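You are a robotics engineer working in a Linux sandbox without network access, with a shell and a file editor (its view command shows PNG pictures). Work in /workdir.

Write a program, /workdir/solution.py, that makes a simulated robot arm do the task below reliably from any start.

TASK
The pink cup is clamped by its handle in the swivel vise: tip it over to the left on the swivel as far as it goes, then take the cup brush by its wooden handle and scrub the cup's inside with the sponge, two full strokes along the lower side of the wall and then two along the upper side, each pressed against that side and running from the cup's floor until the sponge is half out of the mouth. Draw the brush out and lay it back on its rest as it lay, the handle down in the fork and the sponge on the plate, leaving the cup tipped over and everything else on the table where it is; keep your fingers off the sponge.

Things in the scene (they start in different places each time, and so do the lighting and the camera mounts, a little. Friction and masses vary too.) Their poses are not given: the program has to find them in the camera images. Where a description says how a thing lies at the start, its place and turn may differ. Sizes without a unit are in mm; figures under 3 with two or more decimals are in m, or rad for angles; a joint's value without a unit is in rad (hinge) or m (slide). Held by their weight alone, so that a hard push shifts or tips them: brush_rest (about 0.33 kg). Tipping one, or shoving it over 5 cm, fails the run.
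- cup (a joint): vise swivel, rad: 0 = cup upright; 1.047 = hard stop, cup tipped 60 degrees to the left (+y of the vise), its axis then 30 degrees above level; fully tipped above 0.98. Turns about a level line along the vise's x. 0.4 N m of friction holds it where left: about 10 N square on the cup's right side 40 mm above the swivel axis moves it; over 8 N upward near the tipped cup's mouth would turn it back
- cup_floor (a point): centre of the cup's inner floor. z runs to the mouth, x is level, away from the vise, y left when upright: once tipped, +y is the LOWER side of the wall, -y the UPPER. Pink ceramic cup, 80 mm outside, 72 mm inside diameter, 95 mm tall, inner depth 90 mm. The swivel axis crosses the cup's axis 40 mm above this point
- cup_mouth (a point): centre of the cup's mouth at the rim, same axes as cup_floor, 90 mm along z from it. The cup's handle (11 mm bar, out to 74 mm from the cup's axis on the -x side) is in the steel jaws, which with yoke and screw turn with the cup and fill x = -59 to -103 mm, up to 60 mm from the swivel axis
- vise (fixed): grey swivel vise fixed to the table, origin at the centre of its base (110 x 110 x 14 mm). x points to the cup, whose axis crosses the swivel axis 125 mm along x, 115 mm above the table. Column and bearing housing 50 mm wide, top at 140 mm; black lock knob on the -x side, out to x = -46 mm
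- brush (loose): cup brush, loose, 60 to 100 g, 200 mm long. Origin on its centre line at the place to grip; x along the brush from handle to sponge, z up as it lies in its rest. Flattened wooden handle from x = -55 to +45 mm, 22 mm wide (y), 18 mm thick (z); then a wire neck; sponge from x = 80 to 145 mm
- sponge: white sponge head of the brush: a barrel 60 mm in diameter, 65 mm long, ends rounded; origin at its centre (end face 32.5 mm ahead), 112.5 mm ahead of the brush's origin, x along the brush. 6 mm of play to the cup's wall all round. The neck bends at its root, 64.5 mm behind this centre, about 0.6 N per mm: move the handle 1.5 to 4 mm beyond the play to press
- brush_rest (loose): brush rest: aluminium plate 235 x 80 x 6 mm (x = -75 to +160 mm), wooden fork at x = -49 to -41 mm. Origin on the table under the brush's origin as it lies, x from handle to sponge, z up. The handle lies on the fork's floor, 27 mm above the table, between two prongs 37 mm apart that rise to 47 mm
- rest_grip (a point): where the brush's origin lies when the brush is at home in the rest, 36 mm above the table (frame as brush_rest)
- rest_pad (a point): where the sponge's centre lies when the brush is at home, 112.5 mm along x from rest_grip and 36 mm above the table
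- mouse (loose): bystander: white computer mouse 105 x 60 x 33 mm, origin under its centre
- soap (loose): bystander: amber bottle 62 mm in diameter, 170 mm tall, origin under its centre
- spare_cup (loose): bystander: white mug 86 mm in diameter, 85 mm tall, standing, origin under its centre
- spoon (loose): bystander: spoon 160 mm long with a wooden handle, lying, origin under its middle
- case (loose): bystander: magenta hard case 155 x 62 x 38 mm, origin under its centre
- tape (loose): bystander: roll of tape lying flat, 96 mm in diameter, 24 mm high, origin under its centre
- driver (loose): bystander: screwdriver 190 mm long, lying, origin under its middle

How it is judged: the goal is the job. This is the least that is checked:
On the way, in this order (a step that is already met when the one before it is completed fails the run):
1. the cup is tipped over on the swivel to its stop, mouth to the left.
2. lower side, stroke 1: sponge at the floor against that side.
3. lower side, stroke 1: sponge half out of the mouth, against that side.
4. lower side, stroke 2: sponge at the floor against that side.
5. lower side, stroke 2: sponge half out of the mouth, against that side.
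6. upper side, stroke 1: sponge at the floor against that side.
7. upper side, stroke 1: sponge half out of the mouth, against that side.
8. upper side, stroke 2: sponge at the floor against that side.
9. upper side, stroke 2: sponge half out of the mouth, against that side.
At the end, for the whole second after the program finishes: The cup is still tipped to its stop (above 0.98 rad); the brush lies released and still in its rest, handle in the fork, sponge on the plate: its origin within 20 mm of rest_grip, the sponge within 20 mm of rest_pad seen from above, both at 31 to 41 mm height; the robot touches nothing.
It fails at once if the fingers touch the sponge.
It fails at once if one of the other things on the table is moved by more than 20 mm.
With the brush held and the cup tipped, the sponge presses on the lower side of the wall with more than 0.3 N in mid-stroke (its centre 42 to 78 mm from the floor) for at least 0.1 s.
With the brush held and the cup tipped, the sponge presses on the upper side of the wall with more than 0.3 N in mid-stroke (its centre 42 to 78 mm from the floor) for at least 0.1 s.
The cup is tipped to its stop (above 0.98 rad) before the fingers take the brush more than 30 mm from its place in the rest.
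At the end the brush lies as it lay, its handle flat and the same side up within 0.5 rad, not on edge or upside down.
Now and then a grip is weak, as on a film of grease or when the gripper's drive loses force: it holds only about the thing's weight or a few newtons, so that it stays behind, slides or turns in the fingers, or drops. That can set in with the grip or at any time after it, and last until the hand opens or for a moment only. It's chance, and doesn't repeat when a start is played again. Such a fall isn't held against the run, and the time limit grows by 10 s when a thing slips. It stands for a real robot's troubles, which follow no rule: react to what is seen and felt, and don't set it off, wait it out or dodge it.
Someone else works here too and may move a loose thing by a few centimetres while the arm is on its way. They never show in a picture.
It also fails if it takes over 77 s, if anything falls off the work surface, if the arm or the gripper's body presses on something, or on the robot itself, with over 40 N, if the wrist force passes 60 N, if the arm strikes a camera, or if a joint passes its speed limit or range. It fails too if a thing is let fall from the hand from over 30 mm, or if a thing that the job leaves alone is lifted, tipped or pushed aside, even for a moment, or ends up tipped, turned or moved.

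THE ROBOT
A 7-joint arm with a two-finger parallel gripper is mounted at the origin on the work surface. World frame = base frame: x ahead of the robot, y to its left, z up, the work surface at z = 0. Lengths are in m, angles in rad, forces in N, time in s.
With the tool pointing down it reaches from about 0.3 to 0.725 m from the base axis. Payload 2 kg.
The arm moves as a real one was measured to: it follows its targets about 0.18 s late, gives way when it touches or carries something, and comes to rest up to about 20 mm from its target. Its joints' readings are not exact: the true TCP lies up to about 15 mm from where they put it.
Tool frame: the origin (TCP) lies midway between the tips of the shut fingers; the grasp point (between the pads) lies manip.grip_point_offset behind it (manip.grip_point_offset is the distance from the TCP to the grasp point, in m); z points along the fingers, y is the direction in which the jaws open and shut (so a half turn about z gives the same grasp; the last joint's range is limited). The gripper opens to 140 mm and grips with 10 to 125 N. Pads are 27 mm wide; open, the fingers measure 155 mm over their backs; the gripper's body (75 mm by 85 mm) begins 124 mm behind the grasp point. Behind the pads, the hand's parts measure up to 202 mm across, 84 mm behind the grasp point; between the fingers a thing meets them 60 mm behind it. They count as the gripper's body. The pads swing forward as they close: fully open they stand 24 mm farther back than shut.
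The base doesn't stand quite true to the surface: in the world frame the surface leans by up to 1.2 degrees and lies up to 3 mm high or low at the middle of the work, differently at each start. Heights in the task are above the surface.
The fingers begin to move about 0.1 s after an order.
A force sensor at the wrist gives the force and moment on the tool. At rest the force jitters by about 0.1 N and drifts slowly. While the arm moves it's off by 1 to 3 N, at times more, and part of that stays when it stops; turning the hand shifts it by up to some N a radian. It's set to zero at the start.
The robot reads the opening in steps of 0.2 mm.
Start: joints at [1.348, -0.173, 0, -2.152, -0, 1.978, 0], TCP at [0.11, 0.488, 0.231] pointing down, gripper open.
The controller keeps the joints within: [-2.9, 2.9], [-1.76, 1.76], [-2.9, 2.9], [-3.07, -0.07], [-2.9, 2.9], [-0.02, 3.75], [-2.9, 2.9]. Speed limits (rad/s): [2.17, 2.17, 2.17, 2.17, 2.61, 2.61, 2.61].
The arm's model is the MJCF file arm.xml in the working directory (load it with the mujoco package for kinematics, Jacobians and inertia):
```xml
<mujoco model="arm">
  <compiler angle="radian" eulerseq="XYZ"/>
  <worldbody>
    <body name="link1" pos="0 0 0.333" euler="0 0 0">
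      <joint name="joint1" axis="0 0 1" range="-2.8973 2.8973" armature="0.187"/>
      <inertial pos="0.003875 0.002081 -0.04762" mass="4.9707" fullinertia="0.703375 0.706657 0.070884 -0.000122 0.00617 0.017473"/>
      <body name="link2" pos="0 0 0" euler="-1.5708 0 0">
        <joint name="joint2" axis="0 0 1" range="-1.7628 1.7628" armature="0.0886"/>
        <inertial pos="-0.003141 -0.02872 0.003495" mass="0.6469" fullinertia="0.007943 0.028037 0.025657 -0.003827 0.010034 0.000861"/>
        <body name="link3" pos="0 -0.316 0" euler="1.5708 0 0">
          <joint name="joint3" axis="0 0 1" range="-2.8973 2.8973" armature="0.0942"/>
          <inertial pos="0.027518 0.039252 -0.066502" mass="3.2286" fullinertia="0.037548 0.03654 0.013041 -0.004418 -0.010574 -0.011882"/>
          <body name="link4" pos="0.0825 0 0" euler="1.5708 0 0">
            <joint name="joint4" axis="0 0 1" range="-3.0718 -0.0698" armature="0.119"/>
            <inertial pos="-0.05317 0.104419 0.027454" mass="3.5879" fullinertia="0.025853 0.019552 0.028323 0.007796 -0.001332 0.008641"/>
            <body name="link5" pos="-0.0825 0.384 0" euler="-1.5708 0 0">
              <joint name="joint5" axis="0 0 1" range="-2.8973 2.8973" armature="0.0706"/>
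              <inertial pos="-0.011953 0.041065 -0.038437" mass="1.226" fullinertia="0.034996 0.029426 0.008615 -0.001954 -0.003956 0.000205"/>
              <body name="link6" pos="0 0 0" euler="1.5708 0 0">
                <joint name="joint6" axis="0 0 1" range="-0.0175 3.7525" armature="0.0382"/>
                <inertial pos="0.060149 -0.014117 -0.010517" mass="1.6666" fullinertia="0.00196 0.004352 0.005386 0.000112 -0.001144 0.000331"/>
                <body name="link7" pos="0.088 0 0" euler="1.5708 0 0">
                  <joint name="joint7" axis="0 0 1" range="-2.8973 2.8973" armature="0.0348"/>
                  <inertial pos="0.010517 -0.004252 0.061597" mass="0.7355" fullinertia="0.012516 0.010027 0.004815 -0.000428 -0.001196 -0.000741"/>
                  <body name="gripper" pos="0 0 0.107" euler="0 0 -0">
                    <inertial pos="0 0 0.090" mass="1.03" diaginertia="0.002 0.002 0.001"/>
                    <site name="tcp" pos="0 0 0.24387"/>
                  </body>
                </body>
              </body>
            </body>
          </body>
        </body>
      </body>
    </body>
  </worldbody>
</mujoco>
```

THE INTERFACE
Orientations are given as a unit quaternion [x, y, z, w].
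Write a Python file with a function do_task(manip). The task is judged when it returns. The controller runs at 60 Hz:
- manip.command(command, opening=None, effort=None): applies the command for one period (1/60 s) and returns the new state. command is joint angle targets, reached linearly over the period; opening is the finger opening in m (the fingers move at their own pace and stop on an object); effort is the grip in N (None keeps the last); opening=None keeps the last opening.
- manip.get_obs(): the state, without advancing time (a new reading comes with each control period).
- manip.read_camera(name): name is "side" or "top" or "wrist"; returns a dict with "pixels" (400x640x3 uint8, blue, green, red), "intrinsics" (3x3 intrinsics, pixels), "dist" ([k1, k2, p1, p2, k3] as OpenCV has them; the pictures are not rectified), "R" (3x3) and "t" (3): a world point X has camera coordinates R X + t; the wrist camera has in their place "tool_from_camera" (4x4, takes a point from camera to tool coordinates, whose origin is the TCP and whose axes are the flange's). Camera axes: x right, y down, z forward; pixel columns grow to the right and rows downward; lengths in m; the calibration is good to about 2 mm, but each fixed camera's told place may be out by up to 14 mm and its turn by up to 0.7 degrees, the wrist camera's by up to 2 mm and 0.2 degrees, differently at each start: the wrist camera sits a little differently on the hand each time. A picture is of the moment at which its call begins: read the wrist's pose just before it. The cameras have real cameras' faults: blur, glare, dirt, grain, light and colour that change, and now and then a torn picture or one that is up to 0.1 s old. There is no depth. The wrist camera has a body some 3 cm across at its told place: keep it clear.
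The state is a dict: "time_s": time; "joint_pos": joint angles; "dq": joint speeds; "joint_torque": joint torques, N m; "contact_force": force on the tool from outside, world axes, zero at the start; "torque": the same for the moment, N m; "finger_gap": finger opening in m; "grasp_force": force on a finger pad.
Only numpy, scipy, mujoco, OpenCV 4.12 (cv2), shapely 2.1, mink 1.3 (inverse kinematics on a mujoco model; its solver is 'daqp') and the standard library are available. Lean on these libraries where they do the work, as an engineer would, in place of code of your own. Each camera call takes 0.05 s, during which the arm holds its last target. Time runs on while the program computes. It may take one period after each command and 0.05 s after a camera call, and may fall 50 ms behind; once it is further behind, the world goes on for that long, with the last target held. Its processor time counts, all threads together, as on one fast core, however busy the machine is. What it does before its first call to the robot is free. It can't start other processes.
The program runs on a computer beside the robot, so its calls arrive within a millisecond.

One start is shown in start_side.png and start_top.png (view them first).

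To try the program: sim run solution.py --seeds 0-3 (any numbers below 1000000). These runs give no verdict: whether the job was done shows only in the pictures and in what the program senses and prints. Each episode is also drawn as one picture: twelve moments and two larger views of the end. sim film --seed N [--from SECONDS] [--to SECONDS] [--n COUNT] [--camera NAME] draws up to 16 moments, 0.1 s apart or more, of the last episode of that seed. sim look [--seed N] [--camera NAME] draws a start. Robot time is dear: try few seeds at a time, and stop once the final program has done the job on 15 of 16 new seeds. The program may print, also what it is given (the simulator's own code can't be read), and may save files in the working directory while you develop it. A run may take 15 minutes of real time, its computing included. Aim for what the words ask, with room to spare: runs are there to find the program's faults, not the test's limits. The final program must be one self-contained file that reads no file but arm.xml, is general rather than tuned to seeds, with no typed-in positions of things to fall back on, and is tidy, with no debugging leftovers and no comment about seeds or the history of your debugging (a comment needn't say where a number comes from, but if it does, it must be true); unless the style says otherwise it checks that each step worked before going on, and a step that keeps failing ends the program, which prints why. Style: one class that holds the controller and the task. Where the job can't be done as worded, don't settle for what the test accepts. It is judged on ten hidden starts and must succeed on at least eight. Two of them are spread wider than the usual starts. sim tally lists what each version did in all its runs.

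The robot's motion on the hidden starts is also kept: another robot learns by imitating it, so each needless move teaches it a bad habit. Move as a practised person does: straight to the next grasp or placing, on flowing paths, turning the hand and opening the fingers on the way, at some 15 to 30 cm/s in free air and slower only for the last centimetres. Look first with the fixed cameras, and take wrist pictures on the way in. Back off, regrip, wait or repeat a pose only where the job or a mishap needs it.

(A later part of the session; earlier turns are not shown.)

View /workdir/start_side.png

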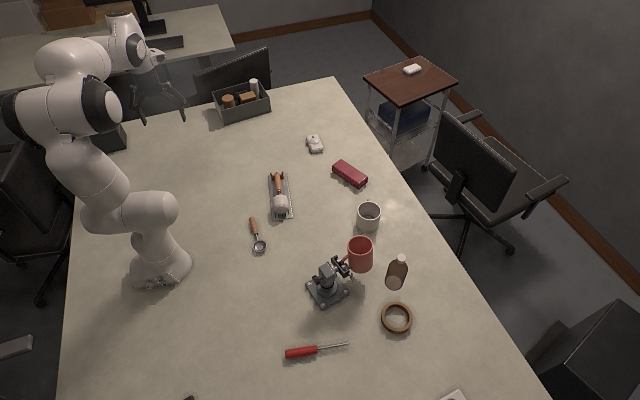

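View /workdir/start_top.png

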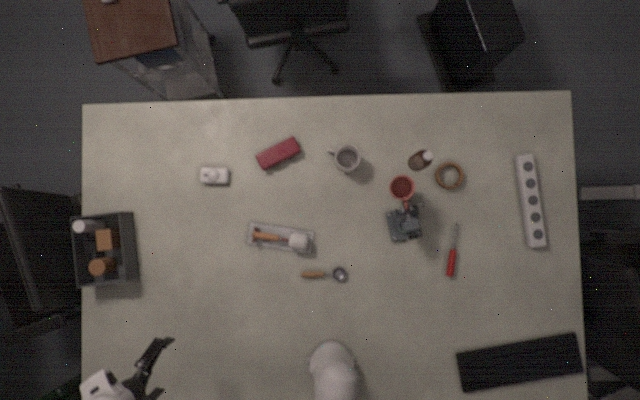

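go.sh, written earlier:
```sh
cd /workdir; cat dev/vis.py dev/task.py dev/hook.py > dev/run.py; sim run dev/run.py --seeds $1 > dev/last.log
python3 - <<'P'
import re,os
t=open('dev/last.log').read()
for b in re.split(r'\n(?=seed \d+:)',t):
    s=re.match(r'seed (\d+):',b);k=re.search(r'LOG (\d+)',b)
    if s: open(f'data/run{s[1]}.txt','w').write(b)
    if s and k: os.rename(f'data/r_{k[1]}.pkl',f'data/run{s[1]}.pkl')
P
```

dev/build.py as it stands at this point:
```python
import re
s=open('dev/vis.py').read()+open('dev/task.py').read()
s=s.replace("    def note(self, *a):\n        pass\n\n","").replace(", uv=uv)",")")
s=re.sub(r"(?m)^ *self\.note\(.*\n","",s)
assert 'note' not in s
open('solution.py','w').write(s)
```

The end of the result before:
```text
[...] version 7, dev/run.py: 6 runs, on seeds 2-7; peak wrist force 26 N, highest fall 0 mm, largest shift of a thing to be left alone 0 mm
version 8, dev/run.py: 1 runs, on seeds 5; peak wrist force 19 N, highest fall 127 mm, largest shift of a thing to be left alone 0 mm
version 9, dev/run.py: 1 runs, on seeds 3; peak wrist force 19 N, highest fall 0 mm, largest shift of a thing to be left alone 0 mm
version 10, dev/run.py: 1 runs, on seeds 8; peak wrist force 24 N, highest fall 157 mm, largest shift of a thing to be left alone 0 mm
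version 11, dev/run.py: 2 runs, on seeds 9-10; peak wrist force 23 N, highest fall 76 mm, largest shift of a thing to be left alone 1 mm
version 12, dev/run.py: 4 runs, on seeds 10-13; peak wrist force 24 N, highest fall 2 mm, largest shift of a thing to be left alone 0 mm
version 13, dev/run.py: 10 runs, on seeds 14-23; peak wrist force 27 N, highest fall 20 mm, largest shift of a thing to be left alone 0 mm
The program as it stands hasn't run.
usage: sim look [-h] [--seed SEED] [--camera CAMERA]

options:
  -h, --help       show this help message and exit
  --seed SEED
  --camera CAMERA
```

```bash
cd /workdir && python3 - <<'P'
import re,ast
s=open('solution.py').read()
t=ast.parse(s)
names=set()
for n in ast.walk(t):
    if isinstance(n,(ast.FunctionDef,)):names.add(n.name)
    if isinstance(n,ast.Name) and isinstance(n.ctx,ast.Store):names.add(n.id)
    if isinstance(n,ast.Attribute) and isinstance(n.ctx,ast.Store):names.add(n.attr)
print([n for n in names if len(re.findall(r'\b'+n+r'\b',s))<2])
P
sim run solution.py --seeds 100-103
```

```text
['do_task', '__init__']
seed 100: ran (32.84 s, 0.19 s of it while the program computed)
  peaks (forces smoothed over 0.04 s; joint_speed as a share of its limit): {'wrist_N': 20.61, 'joint_speed': 0.41}
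  printed:
    Done.
seed 101: ran (30.06 s, 0.14 s of it while the program computed)
  peaks (forces smoothed over 0.04 s; joint_speed as a share of its limit): {'wrist_N': 32.04, 'joint_speed': 0.4}
  printed:
    Done.
seed 102: ran (31.65 s, 0.13 s of it while the program computed)
  peaks (forces smoothed over 0.04 s; joint_speed as a share of its limit): {'wrist_N': 22.85, 'joint_speed': 0.46}
  printed:
    Done.
seed 103: ran (32.12 s, 0.16 s of it while the program computed)
  peaks (forces smoothed over 0.04 s; joint_speed as a share of its limit): {'wrist_N': 24.83, 'joint_speed': 0.54}
  printed:
    Done.
seed 100 drawn, picture: /workdir/pics/film_53_100.png
seed 101 drawn, picture: /workdir/pics/film_53_101.png
seed 102 drawn, picture: /workdir/pics/film_53_102.png
seed 103 drawn, picture: /workdir/pics/film_53_103.png
4 run
```

View /workdir/pics/film_53_100.png

View /workdir/pics/film_53_101.png

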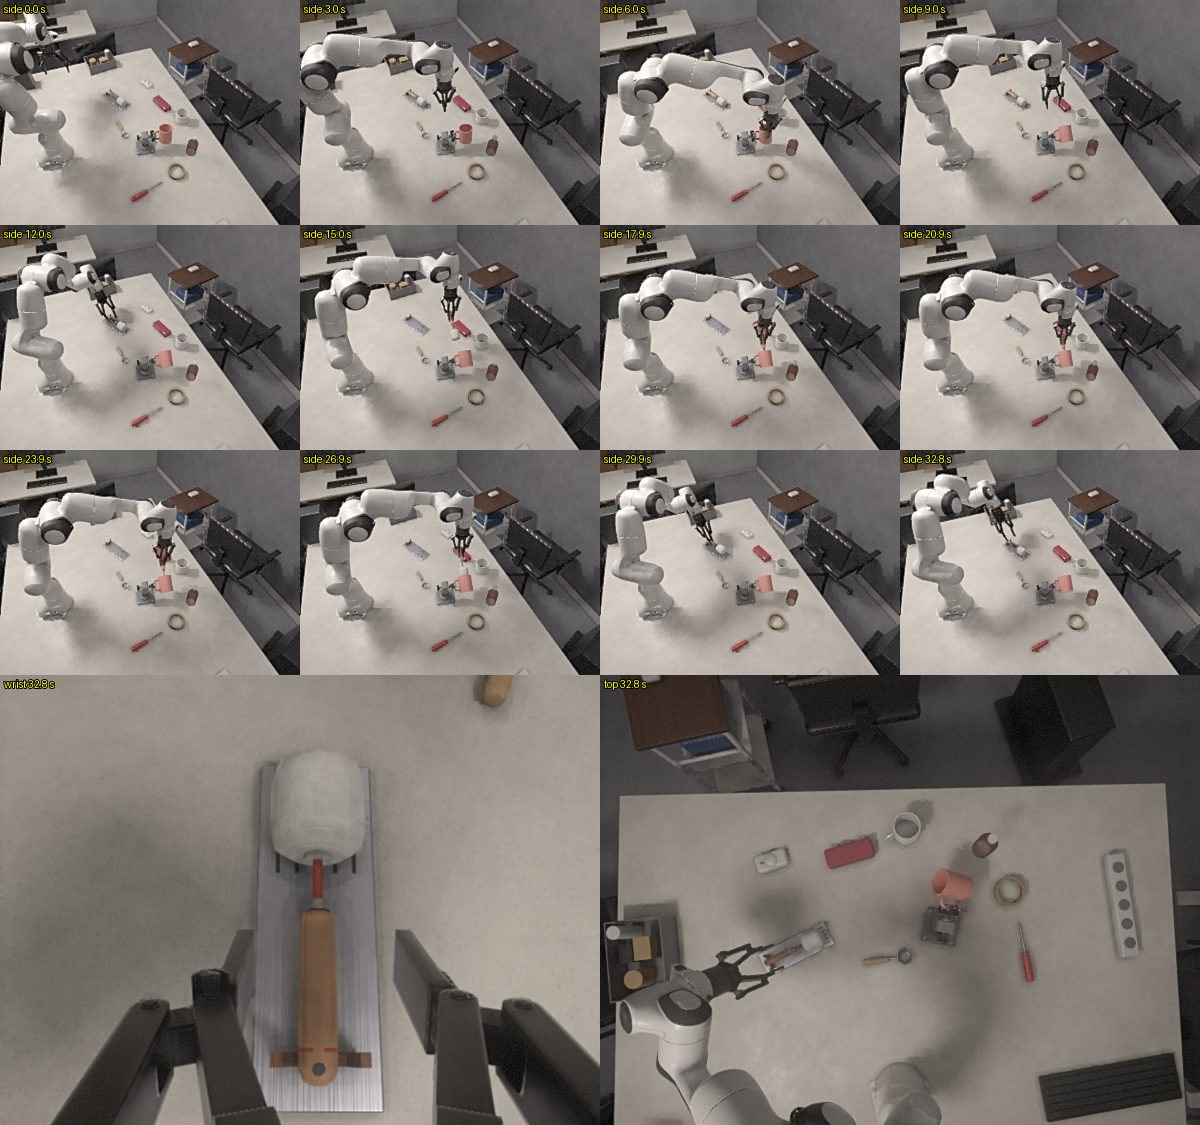

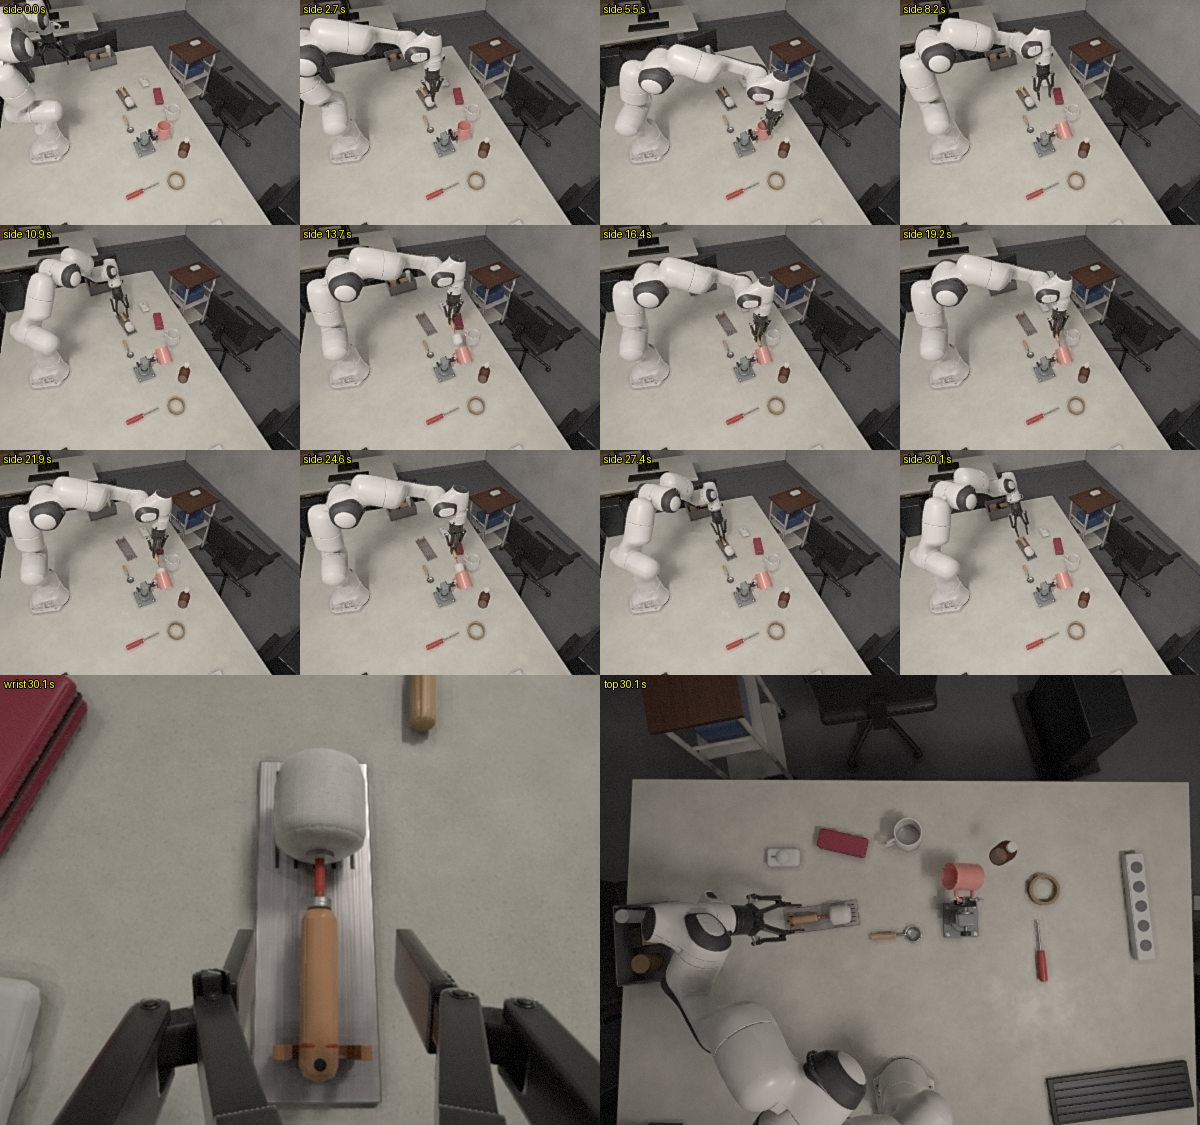

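```bash
cd /workdir && sim run solution.py --seeds 104-109
```

```text
seed 104: ran (31.78 s, 0.13 s of it while the program computed)
  peaks (forces smoothed over 0.04 s; joint_speed as a share of its limit): {'wrist_N': 23.42, 'joint_speed': 0.41}
  printed:
    Done.
seed 105: ran (29.8 s, 0.13 s of it while the program computed)
  peaks (forces smoothed over 0.04 s; joint_speed as a share of its limit): {'wrist_N': 22.12, 'joint_speed': 0.48}
  printed:
    Done.
seed 106: ran (6.54 s, 0.12 s of it while the program computed)
  peaks (forces smoothed over 0.04 s; joint_speed as a share of its limit): {'wrist_N': 3.83, 'joint_speed': 0.6}
  printed:
    Stopped: the wrist camera does not see the cup.
seed 107: ran (29.88 s, 0.13 s of it while the program computed)
  peaks (forces smoothed over 0.04 s; joint_speed as a share of its limit): {'wrist_N': 28.56, 'joint_speed': 0.4}
  printed:
    Done.
seed 108: ran (30.81 s, 0.12 s of it while the program computed)
  peaks (forces smoothed over 0.04 s; joint_speed as a share of its limit): {'wrist_N': 29.97, 'joint_speed': 0.46}
  printed:
    Done.
seed 109: ran (30.12 s, 0.13 s of it while the program computed)
  peaks (forces smoothed over 0.04 s; joint_speed as a share of its limit): {'wrist_N': 20.51, 'joint_speed': 0.66}
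  printed:
    Done.
seed 104 drawn, picture: /workdir/pics/film_59_104.png
seed 105 drawn, picture: /workdir/pics/film_59_105.png
seed 106 drawn, picture: /workdir/pics/film_59_106.png
seed 107 drawn, picture: /workdir/pics/film_59_107.png
seed 108 drawn, picture: /workdir/pics/film_59_108.png
seed 109 drawn, picture: /workdir/pics/film_59_109.png
6 run
```

View /workdir/pics/film_59_106.png

```bash
cd /workdir && bash dev/go.sh 106; cat data/run106.txt; cat dev/pv.py; ls dev data | head -120
```

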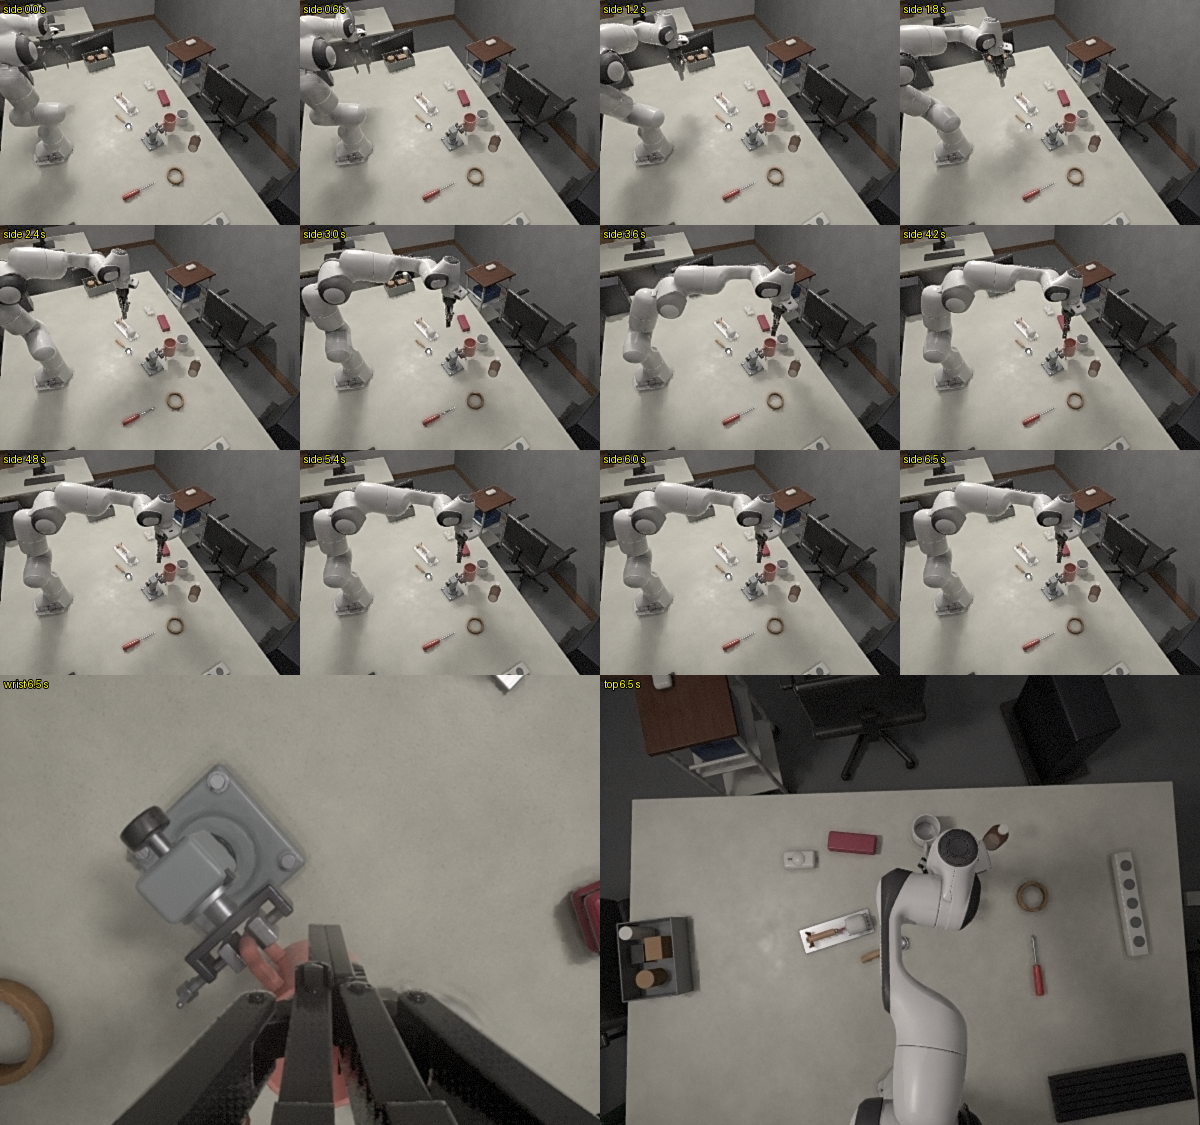

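```text
seed 106: ran (12.07 s, 0.17 s of it while the program computed)
  peaks (forces smoothed over 0.04 s; joint_speed as a share of its limit): {'wrist_N': 30.12, 'joint_speed': 0.6}
  printed:
    0.05 survey
    3.48 cup [ 0.6791 -0.1502  0.1165 -2.1764  0.0018 -0.0002  0.0319] m0.17 s18 v0.27
    3.70 cup [ 0.6781 -0.1495  0.1209 -2.0662 -0.0012  0.0003 -0.0002] m0.29 s57 v0.15
    3.92 cup [ 0.6786 -0.1489  0.1216 -2.0851 -0.0013  0.0006 -0.0051] m0.25 s47 v0.20
    4.13 cup [ 0.6781 -0.1476  0.1261 -2.0696 -0.0006  0.0001 -0.0125] m0.20 s26 v0.15
    4.35 cup [ 0.6797 -0.1499  0.1195 -2.0665 -0.      0.0002 -0.0387] m0.13 s12 v0.09
    4.57 cup [ 0.6798 -0.1498  0.1195 -2.0651 -0.0001  0.0002 -0.0294] m0.12 s9 v0.08
    4.78 cup [ 0.6802 -0.1495  0.1211 -2.0668  0.      0.     -0.0065] m0.07 s5 v0.09
    4.98 push
    5.93 stop
    6.38 cup [ 0.6822 -0.1447  0.121  -2.0653  0.     -0.0001  1.0493] m0.03 s2 v0.09
    6.60 cup [ 0.6755 -0.1509  0.1256 -2.0692  0.0001  0.0002  1.0139] m0.07 s11 v0.27
    6.82 cup [ 0.6761 -0.1473  0.1208 -2.0645  0.0001 -0.0008  1.1209] m0.08 s17 v0.08
    7.03 cup [ 0.6651 -0.1471  0.1228 -2.0052 -0.0004  0.0005  0.9607] m0.08 s19 v0.09
    7.25 cup [ 0.6586 -0.1416  0.1251 -2.0294  0.0006  0.0019  0.7514] m0.13 s28 v0.06
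    7.47 cup [ 0.6778 -0.1513  0.1266 -2.0517 -0.0004  0.0003  1.0058] m0.05 s11 v0.19
    7.68 cup [ 0.6573 -0.1395  0.1239 -2.0554  0.0005  0.0022  0.7321] m0.17 s31 v0.14
    7.90 cup [ 0.6589 -0.1417  0.1217 -2.0415  0.0008  0.0015  0.8205] m0.16 s30 v0.06
    8.12 cup [ 0.6585 -0.1406  0.1231 -2.0443  0.0001  0.0026  0.7575] m0.18 s34 v0.03
    8.33 cup [ 0.6593 -0.1415  0.1194 -2.0682 -0.0004  0.0009  0.885 ] m0.14 s27 v0.02
    8.55 cup [ 0.6596 -0.1415  0.1198 -2.0727  0.0006  0.0009  0.908 ] m0.14 s26 v0.00
    8.77 cup [ 0.6579 -0.1411  0.1229 -2.0261  0.0007  0.0017  0.7858] m0.17 s31 v0.02
    8.98 cup [ 0.6585 -0.1419  0.1227 -2.0231  0.0003  0.0017  0.7757] m0.14 s28 v0.04
    9.20 cup [ 0.6593 -0.1419  0.121  -2.0282  0.0007  0.002   0.7256] m0.15 s33 v0.03
    9.42 cup [ 0.6602 -0.1423  0.1224 -2.0238 -0.0009  0.0016  0.7905] m0.09 s21 v0.08
    9.63 cup [ 0.6613 -0.1448  0.1237 -1.9944 -0.0007  0.0009  0.9106] m0.08 s17 v0.09
    9.85 cup [ 0.6938 -0.1617  0.1201 -2.1273  0.0001  0.0003  1.0009] m0.08 s10 v0.11
    10.07 cup [ 0.6776 -0.149   0.1271 -2.0643 -0.0003  0.0006  1.0449] m0.07 s8 v0.02
    10.28 cup [ 0.6996 -0.1588  0.1213 -2.0597 -0.0002  0.0001  1.0334] m0.10 s10 v0.00
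    10.50 cup [ 0.6997 -0.1588  0.121  -2.0595 -0.0002  0.0001  1.0311] m0.10 s10 v0.00
    10.72 cup [ 0.6997 -0.159   0.1213 -2.0625 -0.0001  0.0001  1.0324] m0.10 s10 v0.00
    Stopped: the wrist camera does not see the cup
    LOG 1799223275157537
seed 106 drawn, picture: /workdir/pics/film_60_106.png
1 run
import sys,pickle,cv2,numpy as np
s=sys.argv[1];L=pickle.load(open(f'data/run{s}.pkl','rb'));ims=[]
N=[n for n in L['notes'] if 'pic' in n[2]]
for tt in map(float,sys.argv[2:]):
    i=min(range(len(L['pics'])),key=lambda i:abs(L['pics'][i][1]['time_s']-tt));n,o,sh=L['pics'][i]
    im=cv2.undistort(cv2.imdecode(sh['pixels'],1),np.array(sh['intrinsics']),np.array(sh['dist']))
    for k,(t,tag,d) in enumerate([x for x in N if x[2]['pic']==i]):
        if d['uv'] is not None:
            for u in d['uv'].round().astype(int): cv2.circle(im,tuple(u.tolist()),1,[(0,255,0),(255,0,0),(0,255,255)][k%3],-1)
        cv2.putText(im,'%s %.2f'%(tag,d['match']),(5,40+20*k),0,.6,(0,255,255))
    cv2.putText(im,'%.2f'%o['time_s'],(5,20),0,.6,(0,255,255));ims.append(im)
while len(ims)%3:ims.append(ims[0]*0)
cv2.imwrite('pics/z.png',np.vstack([np.hstack(ims[i:i+3]) for i in range(0,len(ims),3)]))
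data:
e1_1799220052360.pkl
e1_1799220052935.pkl
run0.pkl
run0.txt
run1.pkl
run1.txt
run10.pkl
run10.txt
run106.pkl
run106.txt
run11.pkl
run11.txt
run12.pkl
run12.txt
run13.pkl
run13.txt
run14.pkl
run14.txt
run15.pkl
run15.txt
run16.pkl
run16.txt
run17.pkl
run17.txt
run18.pkl
run18.txt
run19.pkl
run19.txt
run2.pkl
run2.txt
run20.pkl
run20.txt
run21.pkl
run21.txt
run22.pkl
run22.txt
run23.pkl
run23.txt
run3.pkl
run3.txt
run4.pkl
run4.txt
run5.pkl
run5.txt
run6.pkl
run6.txt
run7.pkl
run7.txt
run8.pkl
run8.txt
run9.pkl
run9.txt
s0.pkl
s1.pkl
s10.pkl
s11.pkl
s12.pkl
s13.pkl
s14.pkl
s15.pkl
s2.pkl
s3.pkl
s4.pkl
s5.pkl
s6.pkl
s7.pkl
s8.pkl
s9.pkl

dev:
a1.py
a2.py
a3.py
a4.py
a5.py
a6.py
a7.py
a8.py
a9.py
aj.py
an.py
armsim.py
build.py
cap.log
cap.py
coarse0.py
e1.py
ed.py
f.py
go.sh
hook.py
inj.sh
inj.txt
last.log
mv.py
plot.py
pv.py
run.py
sum.sh
t1.py
t2.py
task.py
tune.py
vis.py
```

```bash
cd /workdir && cat > dev/sv.py <<'P'
import sys,pickle,time,glob,re
sys.path.insert(0,'dev')
import importlib,numpy as np,cv2
exec(open('dev/vis.py').read())
np.set_printoptions(suppress=True,precision=3,linewidth=200)
def load(s):
    L=pickle.load(open(f'data/run{s}.pkl','rb'))
    shots=[dict(sh,pixels=cv2.imdecode(sh['pixels'],1)) for n,o,sh in L['pics'][:2]]
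    cup=[n[2]['cup'] for n in L['notes'] if n[1]=='push']
    br=[n[2]['brush'] for n in L['notes'] if n[1]=='gripped']
    return shots,(cup[0] if cup else None),(br[0] if br else None)
if __name__=='__main__':
  for s in sys.argv[1:]:
    shots,cup,br=load(s);views=[make_view(sh,np.eye(4)) for sh in shots]
    print(s,'truth',cup[:4])
    C=[find_cup(v) for v in views]
    for v,c in zip(views,C):
        print('   search',[p[[0,1,3]] for p in search(v,CUP_PATTERN,SWIVEL_HEIGHT,2)])
        print('   ',[(f.pose[[0,1,3]].round(2).tolist(),round(f.match,2)) for f in c])
    print('  ->',agreed(C,.5))
P
python3 dev/sv.py 106; python3 - <<'P'
import sys;sys.path.insert(0,'/workdir/dev')
from sv import *
shots,_,_=load(106);out=[]
for sh in shots:
    v=make_view(sh,np.eye(4));im=cv2.undistort(sh['pixels'],np.array(sh['intrinsics']),np.array(sh['dist']))
    u=project(v,np.array([.65,-.14,.08])).astype(int)
    sl=np.s_[u[1]-50:u[1]+50,u[0]-60:u[0]+60]
    g=np.repeat((ramp(v.image[...,2],.9,.55)*255).astype(np.uint8)[...,None],3,2)
    out.append(cv2.resize(np.hstack([im[sl],g[sl]]),None,fx=5,fy=5,interpolation=cv2.INTER_CUBIC))
cv2.imwrite('pics/z.png',np.vstack(out))
P
```

View /workdir/pics/z.png

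```text
106 truth [ 0.678 -0.15   0.121 -2.066]
   search [array([ 0.673, -0.146,  0.458]), array([ 0.715,  0.051, -1.892])]
    [([0.67, -0.14, 0.49], np.float64(0.48)), ([0.72, 0.06, -1.86], np.float64(0.15)), ([0.67, -0.14, 0.17], np.float64(0.62)), ([0.67, -0.14, 0.23], np.float64(0.58)), ([0.67, -0.14, 0.62], np.float64(0.48)), ([0.67, -0.14, 0.77], np.float64(0.47))]
   search [array([ 0.677, -0.122, -1.942]), array([ 0.717, -0.011, -1.792])]
    [([0.67, -0.14, -1.96], np.float64(0.62)), ([0.71, -0.02, -1.8], np.float64(0.07)), ([0.67, -0.14, -2.3], np.float64(0.61)), ([0.67, -0.14, -2.11], np.float64(0.64)), ([0.67, -0.14, -1.76], np.float64(0.61)), ([0.67, -0.14, -1.61], np.float64(0.6))]
  -> [ 0.667 -0.141  0.115 -2.115  0.     0.     0.007]
```

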